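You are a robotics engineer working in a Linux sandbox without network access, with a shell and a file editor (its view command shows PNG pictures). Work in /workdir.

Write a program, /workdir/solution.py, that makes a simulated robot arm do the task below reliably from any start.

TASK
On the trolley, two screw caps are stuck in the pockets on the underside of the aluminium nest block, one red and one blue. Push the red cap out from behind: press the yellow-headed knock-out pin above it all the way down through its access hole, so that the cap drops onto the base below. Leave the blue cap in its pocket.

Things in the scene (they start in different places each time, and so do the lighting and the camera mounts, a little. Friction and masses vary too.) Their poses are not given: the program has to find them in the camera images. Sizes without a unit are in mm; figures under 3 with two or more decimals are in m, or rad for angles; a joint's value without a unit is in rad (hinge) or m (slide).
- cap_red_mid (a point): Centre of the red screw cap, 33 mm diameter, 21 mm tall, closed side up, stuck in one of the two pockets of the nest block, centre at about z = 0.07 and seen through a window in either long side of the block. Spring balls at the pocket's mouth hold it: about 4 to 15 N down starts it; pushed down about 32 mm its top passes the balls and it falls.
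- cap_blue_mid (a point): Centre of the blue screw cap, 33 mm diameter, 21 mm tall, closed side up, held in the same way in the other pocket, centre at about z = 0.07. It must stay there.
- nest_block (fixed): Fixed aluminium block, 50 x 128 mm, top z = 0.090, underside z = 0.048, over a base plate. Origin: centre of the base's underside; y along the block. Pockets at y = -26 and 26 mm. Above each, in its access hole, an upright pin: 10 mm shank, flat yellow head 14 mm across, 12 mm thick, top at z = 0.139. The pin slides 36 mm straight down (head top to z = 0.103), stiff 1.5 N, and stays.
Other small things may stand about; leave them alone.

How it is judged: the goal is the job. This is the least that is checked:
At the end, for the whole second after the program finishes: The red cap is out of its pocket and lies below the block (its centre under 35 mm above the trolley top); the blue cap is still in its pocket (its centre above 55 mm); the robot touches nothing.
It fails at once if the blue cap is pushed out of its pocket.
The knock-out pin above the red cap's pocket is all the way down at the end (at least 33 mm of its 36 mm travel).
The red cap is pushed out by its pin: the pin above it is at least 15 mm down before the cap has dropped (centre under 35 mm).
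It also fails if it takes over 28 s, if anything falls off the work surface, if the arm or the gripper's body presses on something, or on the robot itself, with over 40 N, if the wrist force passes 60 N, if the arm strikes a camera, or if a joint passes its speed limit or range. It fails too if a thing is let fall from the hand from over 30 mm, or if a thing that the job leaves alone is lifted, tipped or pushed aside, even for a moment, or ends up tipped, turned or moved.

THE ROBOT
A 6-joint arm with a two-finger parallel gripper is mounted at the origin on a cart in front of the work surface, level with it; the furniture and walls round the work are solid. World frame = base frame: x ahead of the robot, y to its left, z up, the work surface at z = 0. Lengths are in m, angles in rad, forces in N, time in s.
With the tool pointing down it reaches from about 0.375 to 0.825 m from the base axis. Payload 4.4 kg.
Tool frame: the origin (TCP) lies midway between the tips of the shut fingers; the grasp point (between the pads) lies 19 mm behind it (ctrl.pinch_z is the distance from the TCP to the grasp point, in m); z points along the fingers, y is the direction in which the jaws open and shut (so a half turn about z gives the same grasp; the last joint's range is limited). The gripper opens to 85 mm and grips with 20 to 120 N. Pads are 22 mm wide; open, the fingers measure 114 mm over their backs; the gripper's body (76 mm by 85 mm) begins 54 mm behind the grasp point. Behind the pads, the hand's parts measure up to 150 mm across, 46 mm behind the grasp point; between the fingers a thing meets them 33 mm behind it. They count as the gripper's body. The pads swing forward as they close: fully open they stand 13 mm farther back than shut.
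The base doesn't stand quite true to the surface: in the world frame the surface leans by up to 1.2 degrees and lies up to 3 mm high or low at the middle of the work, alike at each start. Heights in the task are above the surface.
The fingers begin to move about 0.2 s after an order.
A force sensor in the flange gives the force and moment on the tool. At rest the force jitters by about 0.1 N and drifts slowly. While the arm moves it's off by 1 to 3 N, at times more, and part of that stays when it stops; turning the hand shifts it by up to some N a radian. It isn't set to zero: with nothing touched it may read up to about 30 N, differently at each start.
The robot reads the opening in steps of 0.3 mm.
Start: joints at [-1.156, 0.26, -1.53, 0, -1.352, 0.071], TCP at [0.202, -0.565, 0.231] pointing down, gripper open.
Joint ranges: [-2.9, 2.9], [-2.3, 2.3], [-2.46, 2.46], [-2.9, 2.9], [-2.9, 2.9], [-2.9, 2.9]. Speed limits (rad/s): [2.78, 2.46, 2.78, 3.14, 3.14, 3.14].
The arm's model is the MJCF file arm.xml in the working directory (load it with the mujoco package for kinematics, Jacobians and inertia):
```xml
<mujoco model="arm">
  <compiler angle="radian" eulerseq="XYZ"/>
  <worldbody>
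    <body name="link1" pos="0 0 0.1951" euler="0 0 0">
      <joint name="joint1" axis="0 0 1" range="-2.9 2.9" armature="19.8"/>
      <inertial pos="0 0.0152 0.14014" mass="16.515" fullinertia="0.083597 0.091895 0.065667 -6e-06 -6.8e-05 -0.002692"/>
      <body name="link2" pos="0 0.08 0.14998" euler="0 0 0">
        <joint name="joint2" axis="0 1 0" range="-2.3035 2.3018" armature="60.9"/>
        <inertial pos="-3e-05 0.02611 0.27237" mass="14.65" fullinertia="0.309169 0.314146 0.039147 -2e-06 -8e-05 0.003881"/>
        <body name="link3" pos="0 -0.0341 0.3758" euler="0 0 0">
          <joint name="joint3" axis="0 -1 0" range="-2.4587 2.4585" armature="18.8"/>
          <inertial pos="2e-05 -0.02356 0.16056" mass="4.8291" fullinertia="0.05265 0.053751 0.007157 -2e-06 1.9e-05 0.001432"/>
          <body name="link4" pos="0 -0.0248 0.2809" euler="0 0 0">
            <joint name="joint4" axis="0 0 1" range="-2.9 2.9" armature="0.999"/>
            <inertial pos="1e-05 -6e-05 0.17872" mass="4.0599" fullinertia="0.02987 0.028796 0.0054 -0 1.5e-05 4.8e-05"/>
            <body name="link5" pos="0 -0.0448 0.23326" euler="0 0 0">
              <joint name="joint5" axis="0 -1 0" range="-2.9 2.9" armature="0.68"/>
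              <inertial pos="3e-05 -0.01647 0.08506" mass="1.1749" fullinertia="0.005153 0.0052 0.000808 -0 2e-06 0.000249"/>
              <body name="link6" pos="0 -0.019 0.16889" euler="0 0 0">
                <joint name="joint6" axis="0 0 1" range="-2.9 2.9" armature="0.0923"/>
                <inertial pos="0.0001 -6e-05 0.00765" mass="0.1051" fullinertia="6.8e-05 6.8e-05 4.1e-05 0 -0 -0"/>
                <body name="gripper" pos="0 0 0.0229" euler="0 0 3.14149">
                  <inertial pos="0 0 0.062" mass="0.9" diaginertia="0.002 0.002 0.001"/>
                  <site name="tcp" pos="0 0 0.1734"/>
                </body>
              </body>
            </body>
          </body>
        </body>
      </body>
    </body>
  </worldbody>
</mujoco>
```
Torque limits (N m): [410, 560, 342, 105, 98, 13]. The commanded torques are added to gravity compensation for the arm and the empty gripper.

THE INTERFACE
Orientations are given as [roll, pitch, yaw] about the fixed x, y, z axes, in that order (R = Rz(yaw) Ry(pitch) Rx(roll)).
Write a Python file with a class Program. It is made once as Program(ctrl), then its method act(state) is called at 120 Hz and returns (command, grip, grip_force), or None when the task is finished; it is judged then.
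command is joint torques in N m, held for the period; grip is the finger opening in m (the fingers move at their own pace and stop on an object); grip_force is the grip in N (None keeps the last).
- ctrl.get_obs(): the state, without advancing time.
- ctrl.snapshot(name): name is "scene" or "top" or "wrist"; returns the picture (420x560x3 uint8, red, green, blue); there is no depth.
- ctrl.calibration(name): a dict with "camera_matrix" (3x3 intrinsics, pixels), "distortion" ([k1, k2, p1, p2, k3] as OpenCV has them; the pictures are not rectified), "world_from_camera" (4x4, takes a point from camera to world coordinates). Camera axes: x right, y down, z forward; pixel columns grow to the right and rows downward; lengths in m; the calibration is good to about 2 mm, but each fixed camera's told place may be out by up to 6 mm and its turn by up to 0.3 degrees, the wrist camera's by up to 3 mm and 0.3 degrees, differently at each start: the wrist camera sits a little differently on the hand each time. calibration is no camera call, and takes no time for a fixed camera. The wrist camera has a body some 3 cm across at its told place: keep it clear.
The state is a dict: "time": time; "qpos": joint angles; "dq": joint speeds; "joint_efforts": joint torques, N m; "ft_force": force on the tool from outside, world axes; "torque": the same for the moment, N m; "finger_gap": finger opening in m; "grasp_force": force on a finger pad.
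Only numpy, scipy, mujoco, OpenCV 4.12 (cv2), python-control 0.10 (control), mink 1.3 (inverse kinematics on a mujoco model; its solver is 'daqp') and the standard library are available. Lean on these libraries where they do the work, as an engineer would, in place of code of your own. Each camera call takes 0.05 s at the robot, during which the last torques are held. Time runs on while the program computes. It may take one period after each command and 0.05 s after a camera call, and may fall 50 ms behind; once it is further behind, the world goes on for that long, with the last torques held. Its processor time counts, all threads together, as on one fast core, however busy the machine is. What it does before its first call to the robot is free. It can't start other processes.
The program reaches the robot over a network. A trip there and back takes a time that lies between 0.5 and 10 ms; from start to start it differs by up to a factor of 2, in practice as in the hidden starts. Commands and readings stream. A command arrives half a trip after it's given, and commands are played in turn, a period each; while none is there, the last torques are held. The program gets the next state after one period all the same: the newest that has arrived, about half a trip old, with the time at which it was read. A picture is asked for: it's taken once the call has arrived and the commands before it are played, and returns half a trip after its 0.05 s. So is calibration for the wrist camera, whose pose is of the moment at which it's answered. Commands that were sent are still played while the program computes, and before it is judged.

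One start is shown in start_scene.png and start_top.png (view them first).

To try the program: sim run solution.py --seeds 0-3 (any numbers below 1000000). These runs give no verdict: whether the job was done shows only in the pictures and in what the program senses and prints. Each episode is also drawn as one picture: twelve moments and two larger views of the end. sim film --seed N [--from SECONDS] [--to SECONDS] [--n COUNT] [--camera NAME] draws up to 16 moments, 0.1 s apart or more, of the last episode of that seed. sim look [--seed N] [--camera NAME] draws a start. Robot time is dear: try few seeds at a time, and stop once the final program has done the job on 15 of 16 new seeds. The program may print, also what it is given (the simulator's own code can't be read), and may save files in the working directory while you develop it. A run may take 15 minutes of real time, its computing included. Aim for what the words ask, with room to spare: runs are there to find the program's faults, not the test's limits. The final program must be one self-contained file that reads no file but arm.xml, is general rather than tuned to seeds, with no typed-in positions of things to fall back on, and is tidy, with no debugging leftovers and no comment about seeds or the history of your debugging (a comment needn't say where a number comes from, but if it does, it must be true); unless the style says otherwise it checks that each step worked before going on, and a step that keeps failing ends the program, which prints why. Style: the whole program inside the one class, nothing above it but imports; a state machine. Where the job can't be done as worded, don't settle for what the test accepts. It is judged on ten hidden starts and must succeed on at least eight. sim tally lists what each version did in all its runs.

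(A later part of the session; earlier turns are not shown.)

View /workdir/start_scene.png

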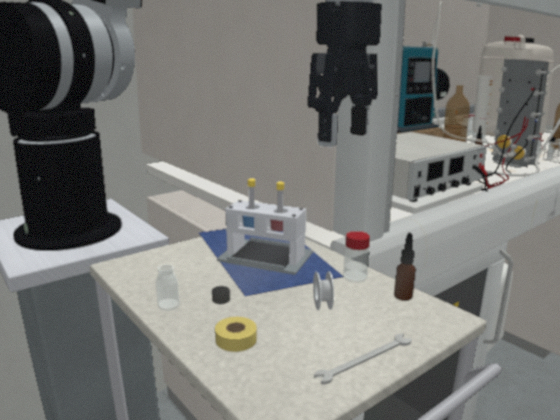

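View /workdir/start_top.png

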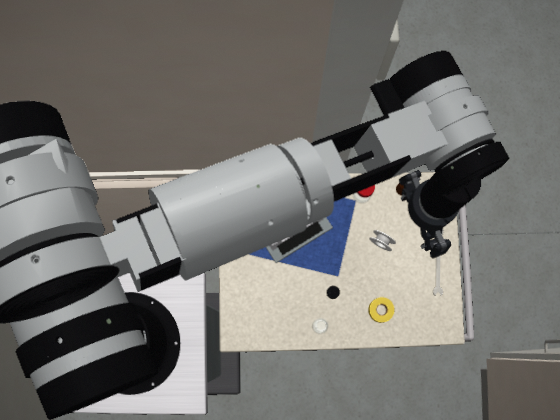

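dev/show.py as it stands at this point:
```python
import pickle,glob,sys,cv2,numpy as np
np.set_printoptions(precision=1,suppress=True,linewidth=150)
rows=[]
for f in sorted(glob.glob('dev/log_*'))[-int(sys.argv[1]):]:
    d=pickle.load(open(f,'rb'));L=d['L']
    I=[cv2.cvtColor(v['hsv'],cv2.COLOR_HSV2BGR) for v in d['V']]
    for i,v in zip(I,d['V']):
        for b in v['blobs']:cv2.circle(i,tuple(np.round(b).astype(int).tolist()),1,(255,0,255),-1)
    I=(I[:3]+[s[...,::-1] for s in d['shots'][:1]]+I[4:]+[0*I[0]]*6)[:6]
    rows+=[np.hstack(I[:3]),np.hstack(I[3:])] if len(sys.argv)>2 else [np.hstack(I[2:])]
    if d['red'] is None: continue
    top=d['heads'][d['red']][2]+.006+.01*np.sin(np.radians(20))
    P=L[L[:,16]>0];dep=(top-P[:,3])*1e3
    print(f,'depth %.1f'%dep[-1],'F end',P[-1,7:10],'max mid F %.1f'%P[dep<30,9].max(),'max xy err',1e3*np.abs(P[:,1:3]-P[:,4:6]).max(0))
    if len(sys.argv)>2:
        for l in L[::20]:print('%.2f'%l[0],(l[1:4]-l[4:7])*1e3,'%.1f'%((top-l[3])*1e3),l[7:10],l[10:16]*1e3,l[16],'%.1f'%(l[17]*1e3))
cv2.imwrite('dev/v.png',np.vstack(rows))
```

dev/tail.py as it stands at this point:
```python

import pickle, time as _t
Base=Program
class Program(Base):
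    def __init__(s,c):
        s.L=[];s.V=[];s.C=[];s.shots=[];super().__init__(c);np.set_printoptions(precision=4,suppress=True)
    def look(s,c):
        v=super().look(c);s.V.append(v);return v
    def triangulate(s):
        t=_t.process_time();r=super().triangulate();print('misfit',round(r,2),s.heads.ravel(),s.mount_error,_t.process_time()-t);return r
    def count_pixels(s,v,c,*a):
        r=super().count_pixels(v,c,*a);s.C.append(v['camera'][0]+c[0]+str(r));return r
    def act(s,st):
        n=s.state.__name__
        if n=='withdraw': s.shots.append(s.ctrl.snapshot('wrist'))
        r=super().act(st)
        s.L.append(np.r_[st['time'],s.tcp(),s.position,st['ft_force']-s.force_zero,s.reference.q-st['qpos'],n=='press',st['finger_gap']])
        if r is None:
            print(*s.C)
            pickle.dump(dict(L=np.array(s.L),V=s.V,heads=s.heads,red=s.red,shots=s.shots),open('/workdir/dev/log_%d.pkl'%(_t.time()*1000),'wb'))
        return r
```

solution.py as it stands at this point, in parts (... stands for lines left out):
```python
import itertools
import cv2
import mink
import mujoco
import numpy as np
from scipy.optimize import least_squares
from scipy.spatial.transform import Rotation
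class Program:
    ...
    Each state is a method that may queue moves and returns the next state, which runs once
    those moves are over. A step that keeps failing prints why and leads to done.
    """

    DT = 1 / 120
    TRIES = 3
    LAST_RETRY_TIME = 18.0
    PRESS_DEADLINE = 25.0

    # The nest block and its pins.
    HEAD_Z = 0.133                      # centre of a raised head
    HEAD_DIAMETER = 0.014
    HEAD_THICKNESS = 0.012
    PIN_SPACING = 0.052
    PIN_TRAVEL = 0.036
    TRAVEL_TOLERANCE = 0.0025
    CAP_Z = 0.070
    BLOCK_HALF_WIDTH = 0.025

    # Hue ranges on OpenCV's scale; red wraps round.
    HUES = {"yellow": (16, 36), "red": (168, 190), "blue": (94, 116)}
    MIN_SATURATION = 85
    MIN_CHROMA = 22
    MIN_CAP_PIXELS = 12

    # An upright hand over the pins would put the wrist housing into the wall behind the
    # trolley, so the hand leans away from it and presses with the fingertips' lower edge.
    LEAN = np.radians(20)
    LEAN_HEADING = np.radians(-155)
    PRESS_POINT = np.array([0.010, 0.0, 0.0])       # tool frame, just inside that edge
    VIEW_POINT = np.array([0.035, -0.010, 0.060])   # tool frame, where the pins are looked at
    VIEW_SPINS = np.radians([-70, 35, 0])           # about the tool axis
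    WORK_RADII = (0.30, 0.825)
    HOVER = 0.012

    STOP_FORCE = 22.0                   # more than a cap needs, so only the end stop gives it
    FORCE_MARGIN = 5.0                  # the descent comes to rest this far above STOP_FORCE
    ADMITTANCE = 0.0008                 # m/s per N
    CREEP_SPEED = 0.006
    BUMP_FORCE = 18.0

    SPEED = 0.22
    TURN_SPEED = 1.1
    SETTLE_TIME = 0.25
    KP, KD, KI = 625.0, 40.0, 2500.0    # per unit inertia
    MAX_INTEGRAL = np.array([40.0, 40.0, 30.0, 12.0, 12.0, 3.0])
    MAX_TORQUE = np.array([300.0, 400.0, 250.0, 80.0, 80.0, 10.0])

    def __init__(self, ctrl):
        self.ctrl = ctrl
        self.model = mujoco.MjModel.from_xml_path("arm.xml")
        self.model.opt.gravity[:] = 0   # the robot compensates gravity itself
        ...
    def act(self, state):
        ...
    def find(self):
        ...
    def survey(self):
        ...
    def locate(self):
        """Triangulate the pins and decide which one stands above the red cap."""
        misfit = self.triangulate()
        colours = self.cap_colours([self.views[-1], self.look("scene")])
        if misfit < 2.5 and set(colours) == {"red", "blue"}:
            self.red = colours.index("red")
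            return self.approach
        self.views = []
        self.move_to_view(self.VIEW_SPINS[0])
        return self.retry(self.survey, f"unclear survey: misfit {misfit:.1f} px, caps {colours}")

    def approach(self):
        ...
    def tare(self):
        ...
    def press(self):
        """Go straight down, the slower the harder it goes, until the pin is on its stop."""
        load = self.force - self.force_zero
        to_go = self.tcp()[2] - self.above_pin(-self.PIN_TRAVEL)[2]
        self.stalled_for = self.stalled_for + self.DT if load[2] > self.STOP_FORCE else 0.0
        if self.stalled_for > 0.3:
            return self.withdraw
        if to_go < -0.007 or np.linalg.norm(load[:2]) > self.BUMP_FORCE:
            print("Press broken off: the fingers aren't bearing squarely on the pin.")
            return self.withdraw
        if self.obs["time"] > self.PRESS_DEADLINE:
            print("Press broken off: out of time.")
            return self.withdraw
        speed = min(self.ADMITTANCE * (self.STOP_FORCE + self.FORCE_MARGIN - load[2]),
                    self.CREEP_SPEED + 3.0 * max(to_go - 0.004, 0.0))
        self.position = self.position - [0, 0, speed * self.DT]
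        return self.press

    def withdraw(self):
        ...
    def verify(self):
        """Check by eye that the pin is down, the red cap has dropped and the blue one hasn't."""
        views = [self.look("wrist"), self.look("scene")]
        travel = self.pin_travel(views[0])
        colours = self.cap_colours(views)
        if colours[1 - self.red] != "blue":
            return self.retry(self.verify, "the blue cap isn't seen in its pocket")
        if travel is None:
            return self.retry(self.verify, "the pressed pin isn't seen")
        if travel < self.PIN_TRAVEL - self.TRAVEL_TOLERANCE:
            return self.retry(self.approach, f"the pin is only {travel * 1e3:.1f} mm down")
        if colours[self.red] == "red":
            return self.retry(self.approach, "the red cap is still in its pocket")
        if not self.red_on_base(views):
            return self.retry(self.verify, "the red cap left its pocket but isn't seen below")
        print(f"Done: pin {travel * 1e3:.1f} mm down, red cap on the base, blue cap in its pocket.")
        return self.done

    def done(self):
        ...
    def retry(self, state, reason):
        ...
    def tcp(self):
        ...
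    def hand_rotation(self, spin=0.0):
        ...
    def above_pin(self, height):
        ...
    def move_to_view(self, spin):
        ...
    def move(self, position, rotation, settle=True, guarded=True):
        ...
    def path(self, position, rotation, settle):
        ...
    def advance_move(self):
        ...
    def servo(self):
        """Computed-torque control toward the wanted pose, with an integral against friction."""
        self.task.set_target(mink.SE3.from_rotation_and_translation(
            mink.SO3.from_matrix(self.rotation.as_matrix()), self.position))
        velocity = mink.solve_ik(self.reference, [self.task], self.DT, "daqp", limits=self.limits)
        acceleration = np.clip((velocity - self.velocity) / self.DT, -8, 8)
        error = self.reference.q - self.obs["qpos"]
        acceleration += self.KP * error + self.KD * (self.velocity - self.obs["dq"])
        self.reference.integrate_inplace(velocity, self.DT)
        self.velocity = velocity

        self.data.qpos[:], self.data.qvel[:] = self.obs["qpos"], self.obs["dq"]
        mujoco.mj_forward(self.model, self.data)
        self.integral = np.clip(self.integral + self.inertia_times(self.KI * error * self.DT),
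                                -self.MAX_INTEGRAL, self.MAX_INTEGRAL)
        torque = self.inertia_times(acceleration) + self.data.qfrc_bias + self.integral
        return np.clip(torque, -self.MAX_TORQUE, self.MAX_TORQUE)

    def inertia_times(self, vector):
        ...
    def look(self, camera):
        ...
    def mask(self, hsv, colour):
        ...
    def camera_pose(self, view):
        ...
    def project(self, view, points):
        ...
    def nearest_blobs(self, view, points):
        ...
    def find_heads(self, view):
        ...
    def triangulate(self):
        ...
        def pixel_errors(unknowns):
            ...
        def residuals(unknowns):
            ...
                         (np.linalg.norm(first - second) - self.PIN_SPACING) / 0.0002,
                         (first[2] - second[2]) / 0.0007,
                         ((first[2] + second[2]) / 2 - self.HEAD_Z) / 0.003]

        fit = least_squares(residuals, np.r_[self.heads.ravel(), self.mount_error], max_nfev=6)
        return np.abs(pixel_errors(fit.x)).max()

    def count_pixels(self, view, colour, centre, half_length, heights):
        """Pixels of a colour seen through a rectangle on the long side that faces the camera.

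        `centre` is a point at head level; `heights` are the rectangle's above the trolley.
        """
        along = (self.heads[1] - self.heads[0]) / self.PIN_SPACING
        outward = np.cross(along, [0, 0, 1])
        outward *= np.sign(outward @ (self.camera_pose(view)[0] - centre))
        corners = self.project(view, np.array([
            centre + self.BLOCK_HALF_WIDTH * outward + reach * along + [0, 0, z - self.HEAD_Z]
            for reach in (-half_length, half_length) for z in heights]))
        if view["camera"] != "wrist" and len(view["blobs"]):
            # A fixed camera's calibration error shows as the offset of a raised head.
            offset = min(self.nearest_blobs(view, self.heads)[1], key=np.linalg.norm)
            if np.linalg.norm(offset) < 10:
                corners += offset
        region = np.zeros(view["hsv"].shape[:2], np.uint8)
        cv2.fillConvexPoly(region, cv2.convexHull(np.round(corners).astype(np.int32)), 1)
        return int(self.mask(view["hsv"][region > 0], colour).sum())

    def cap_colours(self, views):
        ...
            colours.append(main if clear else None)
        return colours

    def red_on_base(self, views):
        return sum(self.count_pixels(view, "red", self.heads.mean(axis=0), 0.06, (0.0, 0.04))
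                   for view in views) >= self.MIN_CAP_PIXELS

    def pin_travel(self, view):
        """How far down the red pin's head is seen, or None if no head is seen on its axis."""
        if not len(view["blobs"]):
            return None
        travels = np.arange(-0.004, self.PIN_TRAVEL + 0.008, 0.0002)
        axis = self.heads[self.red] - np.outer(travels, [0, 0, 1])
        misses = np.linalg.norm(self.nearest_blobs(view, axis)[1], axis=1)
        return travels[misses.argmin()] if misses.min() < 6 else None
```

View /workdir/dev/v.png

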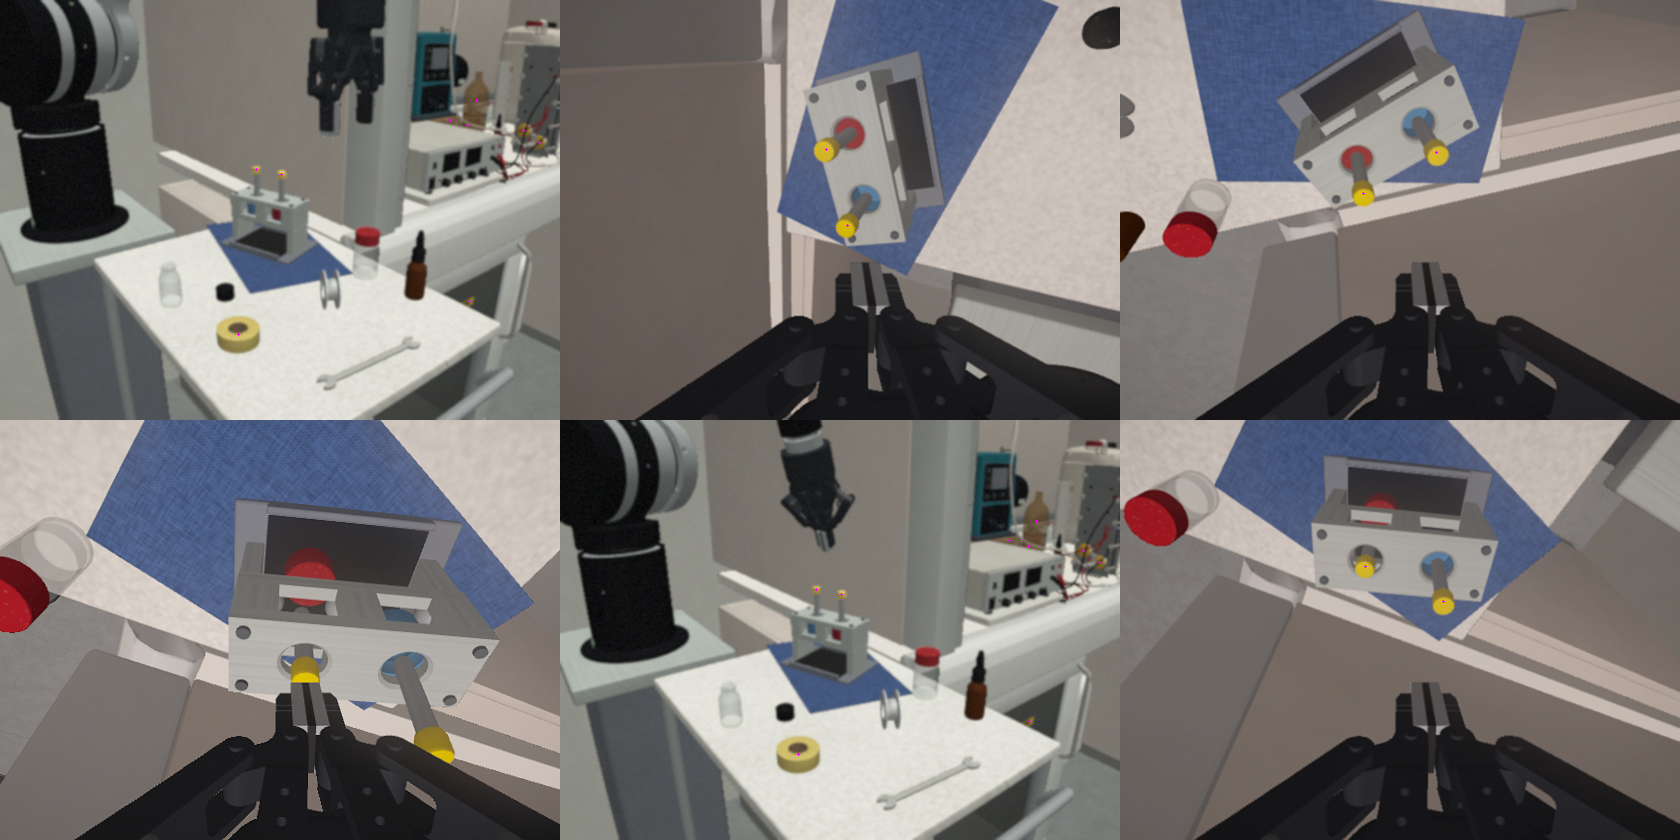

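```bash
cd /workdir; python3 - <<'E'
s=open('solution.py').read()
a=s.index('    def count_pixels');b=s.index('    def pin_travel')
s=s[:a]+'''    def count_pixels(self, view, colour, outline):
        """The number of pixels of a colour inside the image of a convex outline."""
        corners = self.project(view, outline)
        if view["camera"] != "wrist" and len(view["blobs"]):
            # A fixed camera's calibration error shows as the offset of a raised head.
            offset = min(self.nearest_blobs(view, self.heads)[1], key=np.linalg.norm)
            if np.linalg.norm(offset) < 12:
                corners += offset
        region = np.zeros(view["hsv"].shape[:2], np.uint8)
        cv2.fillConvexPoly(region, cv2.convexHull(np.round(corners).astype(np.int32)), 1)
        return int(self.mask(view["hsv"][region > 0], colour).sum())

    def side_outline(self, view, centre, half_length, heights):
        """A rectangle on the block's long side that faces the camera.

        `centre` is a point at head level; `heights` are the rectangle's above the trolley.
        """
        along = (self.heads[1] - self.heads[0]) / self.PIN_SPACING
        outward = np.cross(along, [0, 0, 1])
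        outward *= np.sign(outward @ (self.camera_pose(view)[0] - centre))
        return np.array([
            centre + self.BLOCK_HALF_WIDTH * outward + reach * along + [0, 0, z - self.HEAD_Z]
            for reach in (-half_length, half_length) for z in heights])

    def pocket_outline(self, view, head):
        """The opening that shows a pocket: the access hole from the wrist, else the window."""
        if view["camera"] != "wrist":
            return self.side_outline(view, head, 0.013, (self.CAP_Z - 0.008, self.CAP_Z + 0.012))
        return head + [[self.HOLE_RADIUS * np.cos(angle), self.HOLE_RADIUS * np.sin(angle),
                        self.BLOCK_TOP_Z - self.HEAD_Z] for angle in np.linspace(0, 2 * np.pi, 13)]

    def cap_colours(self, views):
        """What the pocket under each pin shows: "red", "blue" or None."""
        colours = []
        for head in self.heads:
            counts = {colour: sum(self.count_pixels(view, colour, self.pocket_outline(view, head))
                                  for view in views) for colour in ("red", "blue")}
            other, main = sorted(counts, key=counts.get)
            clear = counts[main] >= max(self.MIN_CAP_PIXELS, 3 * counts[other])
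            colours.append(main if clear else None)
        return colours

    def red_on_base(self, view):
        gap = self.side_outline(view, self.heads.mean(axis=0), 0.06, (0.0, 0.04))
        return self.count_pixels(view, "red", gap) >= self.MIN_CAP_PIXELS

'''+s[b:]
def r(a,b):
    global s
    assert s.count(a)==1,a
    s=s.replace(a,b)
r('    BLOCK_HALF_WIDTH = 0.025\n','    BLOCK_HALF_WIDTH = 0.025\n    BLOCK_TOP_Z = 0.090\n    HOLE_RADIUS = 0.012\n')
r('[self.views[-1], self.look("scene")]','self.views + [self.look("scene")]')
r('''        views = [self.look("wrist"), self.look("scene")]
        travel = self.pin_travel(views[0])
        colours = self.cap_colours(views)
        if colours[1 - self.red]''','''        wrist, scene = self.look("wrist"), self.look("scene")
        travel = self.pin_travel(wrist)
        if self.cap_colours([wrist, scene])[1 - self.red]''')
r('if colours[self.red] == "red"','if self.cap_colours([scene])[self.red] == "red"')
r('not self.red_on_base(views)','not (self.red_on_base(scene) or self.red_on_base(wrist))')
r('to_go < -0.007','to_go < -self.OVERTRAVEL')
r('    HOVER = 0.012\n','    HOVER = 0.012\n    OVERTRAVEL = 0.010                  # how far past its expected place the stop is sought\n')
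r('max(0.6,','max(0.8,')
open('solution.py','w').write(s)
t=open('dev/tail.py').read().replace("st['finger_gap']])","st['finger_gap'],st['dq'],r[0] if r else np.zeros(6),st['qpos']])")
open('dev/tail.py','w').write(t)
E
cat solution.py dev/tail.py > dev/t.py; sim run dev/t.py --seeds 12-14; python3 dev/show.py 3
cat > dev/fr.py <<'E'
import pickle,glob,numpy as np,mujoco
from scipy.ndimage import gaussian_filter1d as g
np.set_printoptions(precision=2,suppress=True,linewidth=150)
m=mujoco.MjModel.from_xml_path('arm.xml');m.opt.gravity[:]=0;d=mujoco.MjData(m)
for f in sorted(glob.glob('dev/log_*'))[-3:]:
    L=pickle.load(open(f,'rb'))['L'][:-1];v=g(L[:,18:24],3,axis=0);a=np.gradient(v,axis=0)*120;T=g(L[:,24:30],3,axis=0)
    for i in range(len(L)):
        d.qpos[:]=L[i,30:36];d.qvel[:]=v[i];d.qacc[:]=a[i];mujoco.mj_inverse(m,d);T[i]-=d.qfrc_inverse
    print(np.array([np.linalg.lstsq(np.c_[np.sign(v[k,j]),v[k,j],np.ones(k.sum())],T[k,j],rcond=None)[0] for j in range(6) for k in [abs(v[:,j])>.02]]).T, 'max err',1e3*abs(L[:,1:4]-L[:,4:7]).max(0),'q range',L[:,30:36].min(0),L[:,30:36].max(0))
E
python3 dev/fr.py
```

View /workdir/dev/v.png

```text
seed 12: ran (13.95 s)
  peaks (forces smoothed over 0.04 s; joint_speed as a share of its limit): {'wrist_N': 29.28, 'joint_speed': 0.7}
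  printed:
    misfit 0.38 [ 0.2571 -0.3505  0.1324  0.2474 -0.2994  0.1326] [ 0.0015  0.0009  0.0001 -0.0002  0.0007 -0.0001] 0.005736175999999871
    Done: pin 35.6 mm down, red cap on the base, blue cap in its pocket.
    wr0 wr0 wr0 sr0 wb408 wb353 wb350 sb22 wr325 wr391 wr355 sr0 wb0 wb0 wb0 sb0 wr0 sr0 wb367 sb22 wr0 sr0 wb0 sb0 sr0 sb22 sr0 sb0 sr257
seed 13: ran (14.27 s)
  peaks (forces smoothed over 0.04 s; joint_speed as a share of its limit): {'wrist_N': 27.44, 'joint_speed': 0.68}
  printed:
    misfit 0.32 [ 0.2661 -0.3342  0.1325  0.2594 -0.2826  0.1327] [-0.0003  0.0003 -0.     -0.     -0.0002 -0.0001] 0.007036158000000015
    Done: pin 36.0 mm down, red cap on the base, blue cap in its pocket.
    wr483 wr344 wr361 sr22 wb0 wb0 wb0 sb0 wr0 wr0 wr0 sr0 wb315 wb326 wb299 sb18 wr0 sr0 wb0 sb0 wr0 sr0 wb293 sb19 sr0 sb0 sr0 sb19 sr200
seed 14: ran (13.85 s)
  peaks (forces smoothed over 0.04 s; joint_speed as a share of its limit): {'wrist_N': 28.05, 'joint_speed': 0.68}
  printed:
    misfit 0.2 [ 0.2376 -0.3216  0.1315  0.2619 -0.3676  0.1313] [ 0.0008 -0.0008 -0.001   0.0004  0.0003 -0.    ] 0.009843891000000049
    Done: pin 35.6 mm down, red cap on the base, blue cap in its pocket.
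    wr375 wr387 wr365 sr61 wb0 wb0 wb0 sb0 wr0 wr0 wr0 sr0 wb406 wb253 wb284 sb89 wr0 sr0 wb0 sb0 wr0 sr0 wb283 sb87 sr0 sb0 sr0 sb87 sr247
seed 12 drawn, picture: /workdir/pics/film_6_12.png
seed 13 drawn, picture: /workdir/pics/film_6_13.png
seed 14 drawn, picture: /workdir/pics/film_6_14.png
3 run
dev/log_1799217267562.pkl depth 39.2 F end [-2.1  0.1 28.8] max mid F 3.1 max xy err [0.4 0.3]
dev/log_1799217267794.pkl depth 38.4 F end [-2.9 -1.1 28.1] max mid F 3.0 max xy err [0.4 0.2]
dev/log_1799217268232.pkl depth 39.8 F end [-1.7 -0.7 27.8] max mid F 3.5 max xy err [0.8 1.3]
[[20.86 33.32 26.67  6.24  6.6   0.71]
 [18.16 42.31 31.46  4.36  1.9   0.25]
 [-0.09  0.09 -0.09  0.01  0.04  0.  ]] max err [4.79 5.79 2.86] q range [-1.37 -0.29 -2.25  0.   -1.46  0.06] [-1.08  0.34 -1.44  0.4  -1.08  2.12]
[[20.86 33.51 26.69  6.24  6.62  0.71]
 [18.22 42.05 31.43  4.36  1.82  0.25]
 [-0.08  0.07 -0.09  0.01  0.05  0.  ]] max err [4.71 6.47 3.02] q range [-1.37 -0.29 -2.2   0.   -1.46  0.06] [-1.12  0.34 -1.44  0.4  -1.09  2.09]
[[20.79 33.67 26.61  6.24  6.58  0.71]
 [18.54 41.09 31.78  4.37  1.97  0.25]
 [-0.03 -0.03 -0.06  0.01  0.03  0.  ]] max err [4.89 9.04 3.01] q range [-1.37 -0.37 -2.22  0.   -1.46  0.06] [-1.05  0.34 -1.44  0.4  -1.07  2.16]
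```

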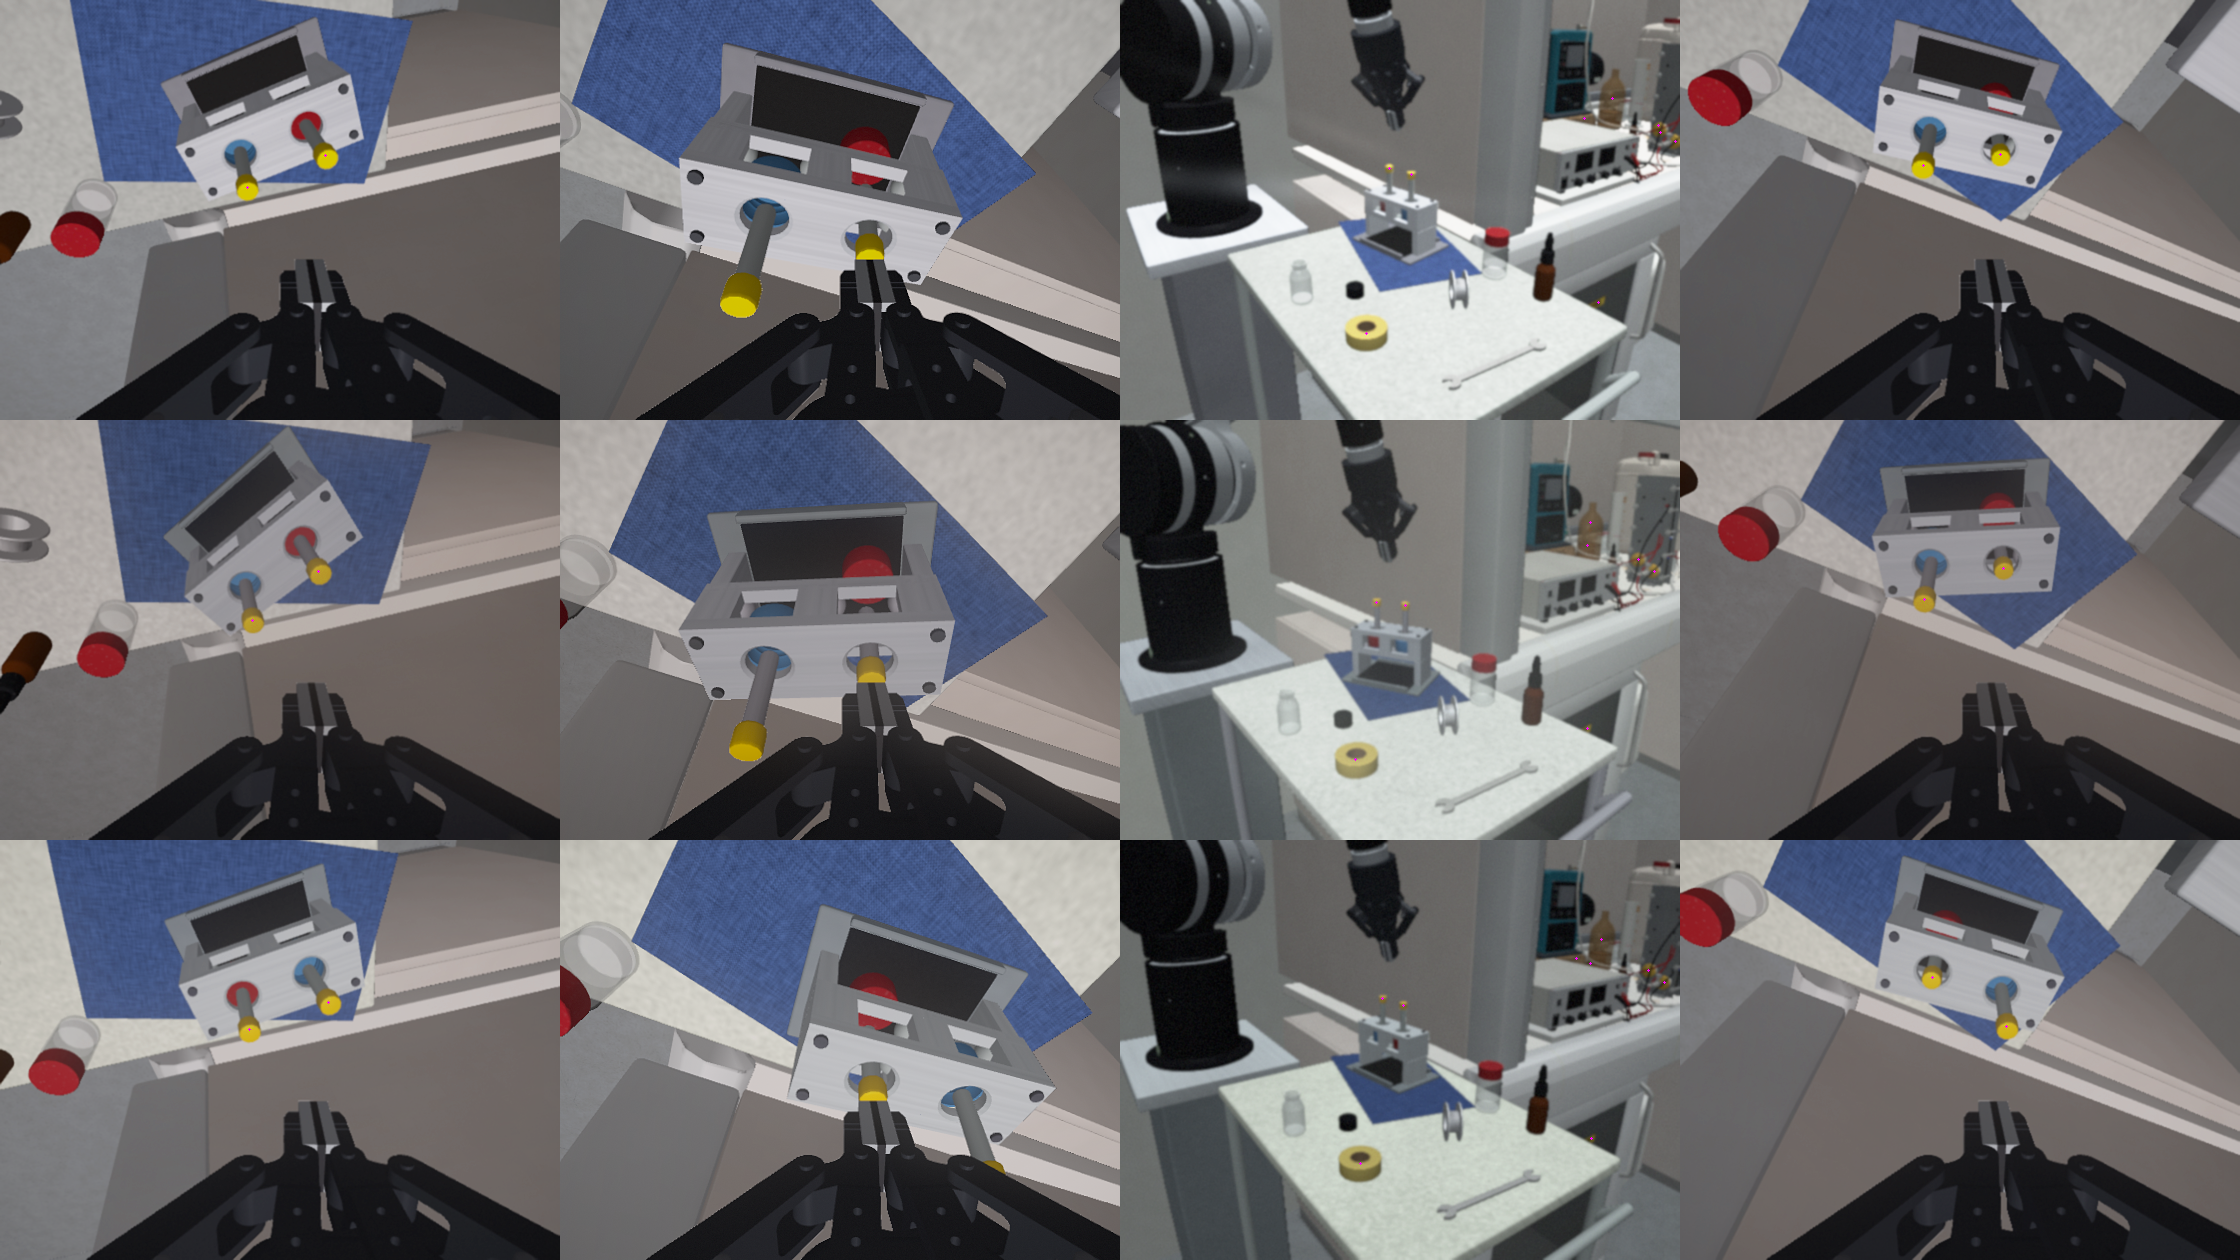

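```bash
cd /workdir; cat > dev/z.py <<'E'
import pickle,glob,sys,cv2,numpy as np
I=[cv2.resize(pickle.load(open(f,'rb'))['shots'][0][215:305,265:355,::-1],None,fx=5,fy=5,interpolation=cv2.INTER_CUBIC) for f in sorted(glob.glob('dev/log_*'))[-int(sys.argv[1]):]]
cv2.imwrite('dev/v.png',np.hstack(I))
E
python3 dev/z.py 4
```

View /workdir/dev/v.png

View /workdir/pics/film_6_13.png

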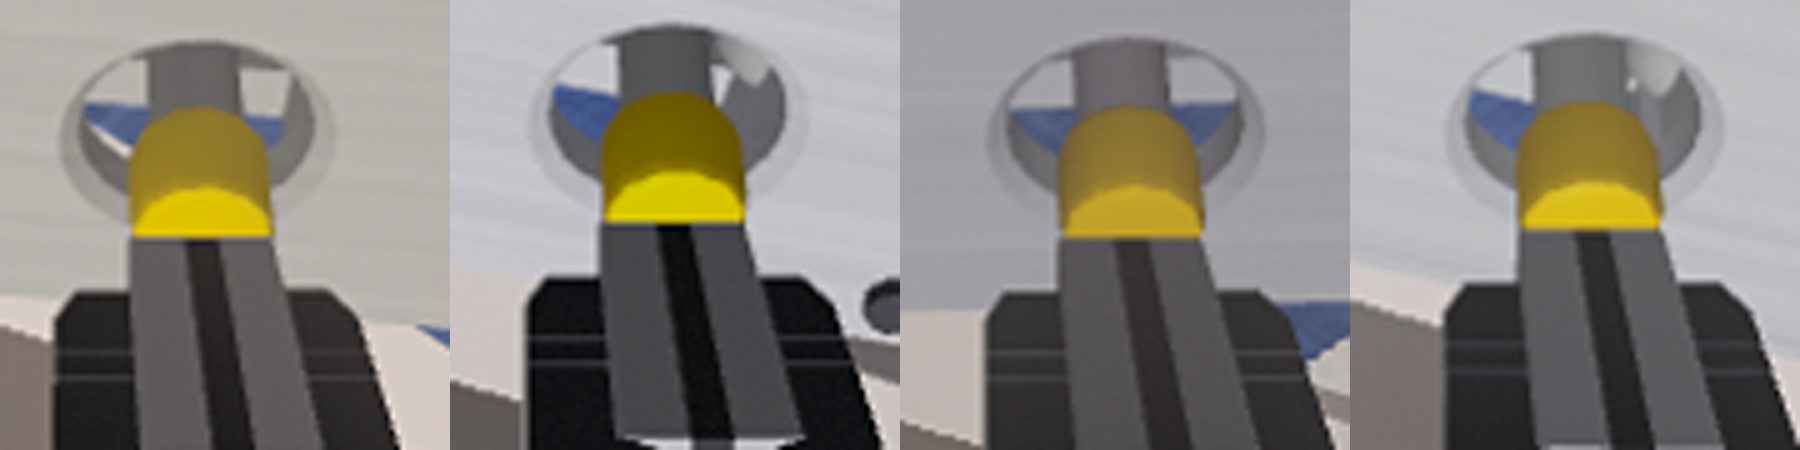

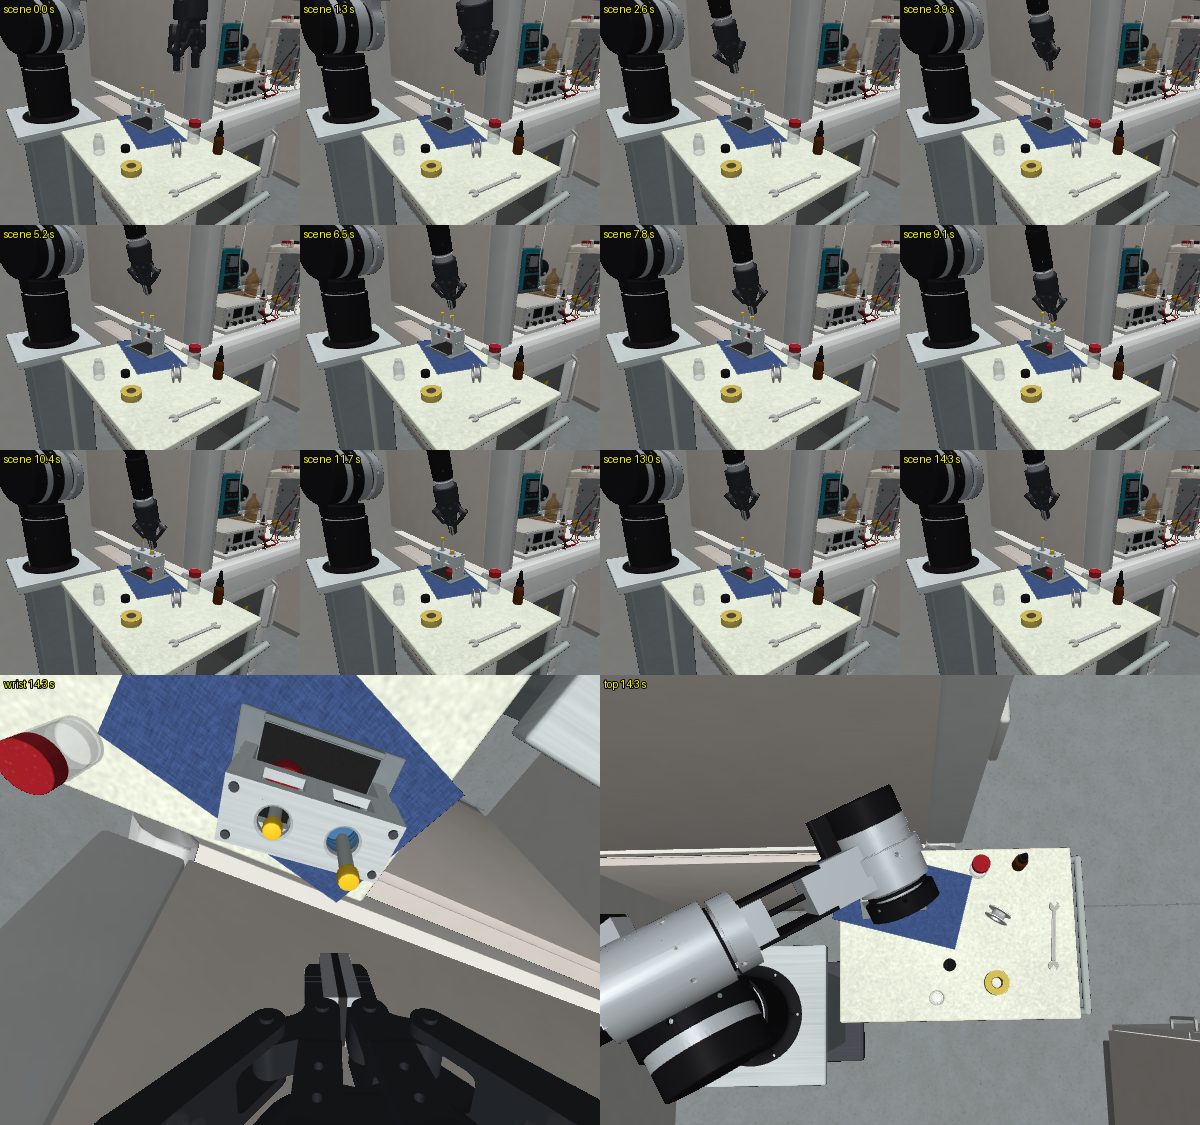

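```bash
cd /workdir; python3 - <<'E'
s=open('solution.py').read()
def r(a,b):
    global s
    assert s.count(a)==1,a
    s=s.replace(a,b)
r('    MAX_INTEGRAL =','    DRY_FRICTION = np.array([19.0, 30.0, 24.0, 5.6, 5.9, 0.63])\n    VISCOUS_FRICTION = np.array([17.0, 38.0, 28.0, 4.0, 1.8, 0.22])\n    MAX_INTEGRAL =')
r('''        torque = self.inertia_times(acceleration) + self.data.qfrc_bias + self.integral''','''        friction = self.DRY_FRICTION * np.tanh(velocity / 0.01) + self.VISCOUS_FRICTION * velocity
        torque = self.inertia_times(acceleration) + self.data.qfrc_bias + friction + self.integral''')
r('Computed-torque control toward the wanted pose, with an integral against friction.','Computed-torque PID control toward the wanted pose, with friction fed forward.')
r('PRESS_DEADLINE = 25.0','PRESS_DEADLINE = 24.5')
open('solution.py','w').write(s)
E
cat solution.py dev/tail.py > dev/t.py; sim run dev/t.py --seeds 20; python3 dev/show.py 1; python3 dev/fr.py | tail -1
python3 - <<'E'
import pickle,glob,numpy as np,mujoco
m=mujoco.MjModel.from_xml_path('arm.xml');d=mujoco.MjData(m)
for f in sorted(glob.glob('dev/log_*'))[-4:]:
    L=pickle.load(open(f,'rb'))['L'];c=[]
    for l in L:
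        d.qpos[:]=l[30:36];mujoco.mj_kinematics(m,d);R=d.xmat[5].reshape(3,3);t=np.linspace(0,6.3,24)
        P=d.xpos[5]+np.c_[.045*np.cos(t),.135+0*t,.045*np.sin(t)]@R.T
        c.append(np.hypot(np.maximum(.37-P[:,0],0),np.maximum(-.462-P[:,1],0)).min())
    print(np.round(np.array(c)[::60]*1e3),min(c))
E
```

```text
seed 20: ran (13.96 s)
  peaks (forces smoothed over 0.04 s; joint_speed as a share of its limit): {'wrist_N': 27.17, 'joint_speed': 0.68}
  printed:
    misfit 1.17 [ 0.235  -0.3072  0.1316  0.2654 -0.3493  0.1313] [ 0.0011  0.     -0.0003 -0.0002  0.0001  0.    ] 0.009452870999999918
    Done: pin 35.6 mm down, red cap on the base, blue cap in its pocket.
    wr0 wr0 wr0 sr0 wb357 wb388 wb351 sb106 wr436 wr317 wr318 sr113 wb0 wb0 wb0 sb0 wr0 sr0 wb373 sb106 wr0 sr0 wb0 sb0 sr0 sb106 sr0 sb0 sr320
seed 20 drawn, picture: /workdir/pics/film_7_20.png
1 run
dev/log_1799217482832.pkl depth 38.9 F end [-2.5  0.  26.6] max mid F 2.8 max xy err [0.7 0.6]
 [-0.13  0.02 -0.06 -0.    0.05  0.  ]] max err [1.76 4.25 1.9 ] q range [-1.37 -0.31 -2.17  0.   -1.45  0.06] [-1.1   0.34 -1.44  0.4  -1.08  2.11]
[ 41. 101. 166. 124. 115. 115. 102.  71.  57.  57.  68.  69.  70.  70.
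  70.  70.  69.  69.  69.  69.  69.  69.  71.  68.  67.] 0.04121285467889644
[ 41. 101. 166. 122. 108. 108.  97.  72.  60.  60.  68.  69.  77.  79.
  79.  79.  78.  78.  78.  78.  78.  79.  79.  74.  69.] 0.041214502715609544
[ 41. 101. 166. 122.  97.  95.  90.  68.  51.  50.  56.  59.  55.  51.
  51.  51.  51.  51.  50.  50.  50.  50.  51.  52.  56.  58.] 0.04121471092056533
[ 41. 102. 166. 122. 106. 105.  97.  72.  60.  60.  69.  70.  57.  52.
  51.  51.  51.  51.  51.  51.  51.  51.  52.  57.  69.] 0.04121336807056329
```

```bash
cd /workdir; sim tally; sim run solution.py --seeds 500-507
```

```text
version 1, dev/probe.py: 2 runs, on seeds 1-2; peak wrist force 0 N, highest fall 0 mm, largest shift of a thing to be left alone 0 mm
version 2, dev/t.py: 1 runs, on seeds 1; peak wrist force 28 N, highest fall 9 mm, largest shift of a thing to be left alone 0 mm
version 3, dev/t.py: 3 runs, on seeds 12-14; peak wrist force 29 N, highest fall 12 mm, largest shift of a thing to be left alone 0 mm
version 4, dev/t.py: 1 runs, on seeds 20; peak wrist force 27 N, highest fall 7 mm, largest shift of a thing to be left alone 0 mm
The program as it stands hasn't run.
seed 500: ran (13.66 s)
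  peaks (forces smoothed over 0.04 s; joint_speed as a share of its limit): {'wrist_N': 26.88, 'joint_speed': 0.66}
  printed:
    Done: pin 35.4 mm down, red cap on the base, blue cap in its pocket.
seed 501: ran (13.81 s)
  peaks (forces smoothed over 0.04 s; joint_speed as a share of its limit): {'wrist_N': 27.43, 'joint_speed': 0.67}
  printed:
    Done: pin 35.2 mm down, red cap on the base, blue cap in its pocket.
seed 502: ran (13.61 s)
  peaks (forces smoothed over 0.04 s; joint_speed as a share of its limit): {'wrist_N': 27.05, 'joint_speed': 0.69}
  printed:
    Done: pin 35.8 mm down, red cap on the base, blue cap in its pocket.
seed 503: ran (13.68 s)
  peaks (forces smoothed over 0.04 s; joint_speed as a share of its limit): {'wrist_N': 27.44, 'joint_speed': 0.67}
  printed:
    Done: pin 35.6 mm down, red cap on the base, blue cap in its pocket.
seed 504: ran (13.54 s)
  peaks (forces smoothed over 0.04 s; joint_speed as a share of its limit): {'wrist_N': 27.37, 'joint_speed': 0.7}
  printed:
    Done: pin 35.6 mm down, red cap on the base, blue cap in its pocket.
seed 505: ran (13.66 s)
  peaks (forces smoothed over 0.04 s; joint_speed as a share of its limit): {'wrist_N': 27.36, 'joint_speed': 0.68}
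  printed:
    Done: pin 35.4 mm down, red cap on the base, blue cap in its pocket.
seed 506: ran (14.03 s)
  peaks (forces smoothed over 0.04 s; joint_speed as a share of its limit): {'wrist_N': 26.61, 'joint_speed': 0.67}
  printed:
    Done: pin 35.8 mm down, red cap on the base, blue cap in its pocket.
seed 507: ran (14.09 s)
  peaks (forces smoothed over 0.04 s; joint_speed as a share of its limit): {'wrist_N': 27.32, 'joint_speed': 0.67}
  printed:
    Done: pin 36.0 mm down, red cap on the base, blue cap in its pocket.
seed 500 drawn, picture: /workdir/pics/film_15_500.png
seed 501 drawn, picture: /workdir/pics/film_15_501.png
seed 502 drawn, picture: /workdir/pics/film_15_502.png
seed 503 drawn, picture: /workdir/pics/film_15_503.png
seed 504 drawn, picture: /workdir/pics/film_15_504.png
seed 505 drawn, picture: /workdir/pics/film_15_505.png
seed 506 drawn, picture: /workdir/pics/film_15_506.png
seed 507 drawn, picture: /workdir/pics/film_15_507.png
8 run
```

```bash
cd /workdir; sim run solution.py --seeds 508-515 | grep -v drawn; sim tally | tail -2; python3 -c "
import cv2,numpy as np,glob
I=[]
for s in range(500,516):
    f=cv2.imread(glob.glob('pics/film_*_%d.png'%s)[0])
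    I.append(np.hstack([f[675:925,180:460],cv2.resize(f[510:610,995:1095],(250,250),interpolation=cv2.INTER_CUBIC)]))
cv2.imwrite('dev/v.png',np.vstack([np.hstack(I[i:i+4]) for i in range(0,16,4)]))"
```

View /workdir/dev/v.png

```text
seed 508: ran (13.95 s)
  peaks (forces smoothed over 0.04 s; joint_speed as a share of its limit): {'wrist_N': 27.75, 'joint_speed': 0.68}
  printed:
    Done: pin 35.8 mm down, red cap on the base, blue cap in its pocket.
seed 509: ran (13.62 s)
  peaks (forces smoothed over 0.04 s; joint_speed as a share of its limit): {'wrist_N': 26.98, 'joint_speed': 0.69}
  printed:
    Done: pin 36.0 mm down, red cap on the base, blue cap in its pocket.
seed 510: ran (13.78 s)
  peaks (forces smoothed over 0.04 s; joint_speed as a share of its limit): {'wrist_N': 27.31, 'joint_speed': 0.7}
  printed:
    Done: pin 35.8 mm down, red cap on the base, blue cap in its pocket.
seed 511: ran (13.87 s)
  peaks (forces smoothed over 0.04 s; joint_speed as a share of its limit): {'wrist_N': 27.78, 'joint_speed': 0.69}
  printed:
    Done: pin 36.4 mm down, red cap on the base, blue cap in its pocket.
seed 512: ran (13.82 s)
  peaks (forces smoothed over 0.04 s; joint_speed as a share of its limit): {'wrist_N': 27.23, 'joint_speed': 0.69}
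  printed:
    Done: pin 35.2 mm down, red cap on the base, blue cap in its pocket.
seed 513: ran (14.04 s)
  peaks (forces smoothed over 0.04 s; joint_speed as a share of its limit): {'wrist_N': 26.28, 'joint_speed': 0.69}
  printed:
    Done: pin 35.8 mm down, red cap on the base, blue cap in its pocket.
seed 514: ran (13.75 s)
  peaks (forces smoothed over 0.04 s; joint_speed as a share of its limit): {'wrist_N': 27.43, 'joint_speed': 0.69}
  printed:
    Done: pin 35.4 mm down, red cap on the base, blue cap in its pocket.
seed 515: ran (13.84 s)
  peaks (forces smoothed over 0.04 s; joint_speed as a share of its limit): {'wrist_N': 26.86, 'joint_speed': 0.69}
  printed:
    Done: pin 36.4 mm down, red cap on the base, blue cap in its pocket.
8 run
version 4, dev/t.py: 1 runs, on seeds 20; peak wrist force 27 N, highest fall 7 mm, largest shift of a thing to be left alone 0 mm
version 5, solution.py as it stands: 16 runs, on seeds 500-515; peak wrist force 28 N, highest fall 11 mm, largest shift of a thing to be left alone 0 mm
```

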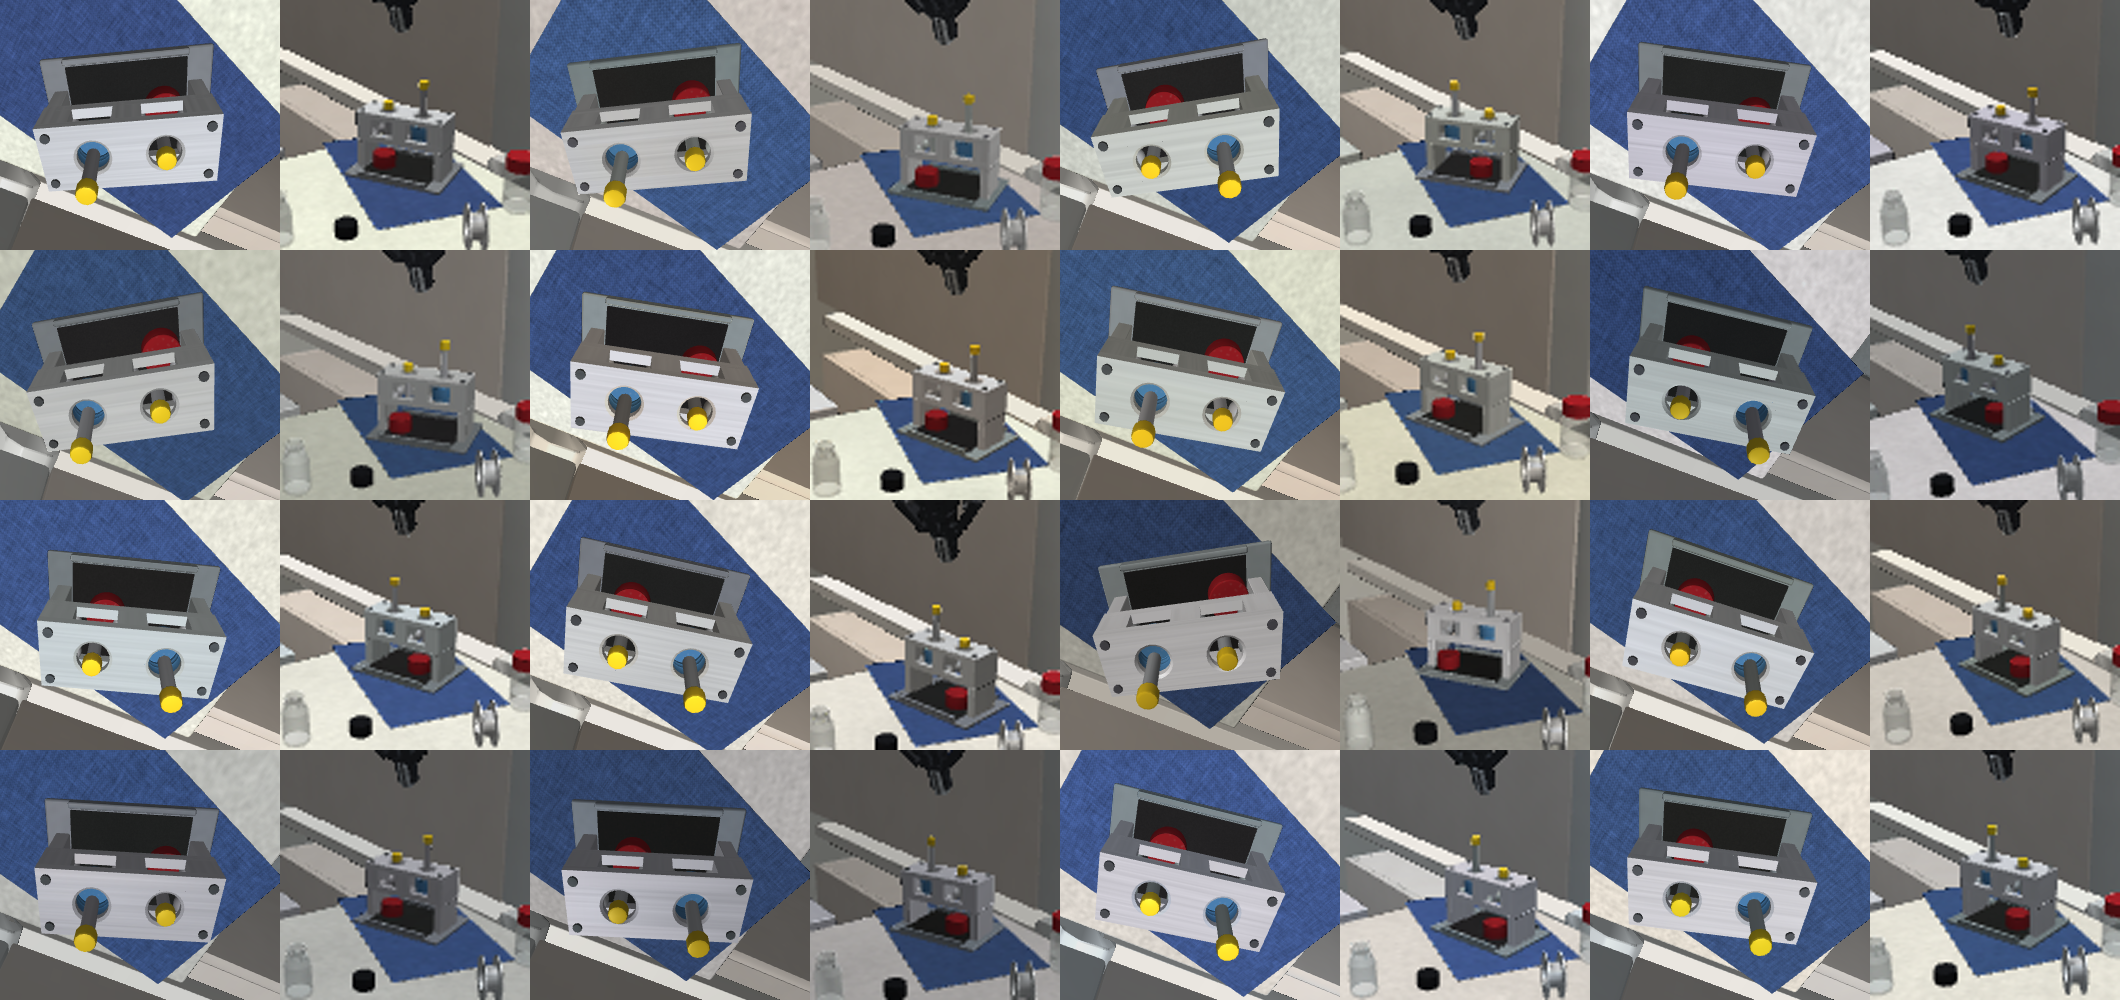

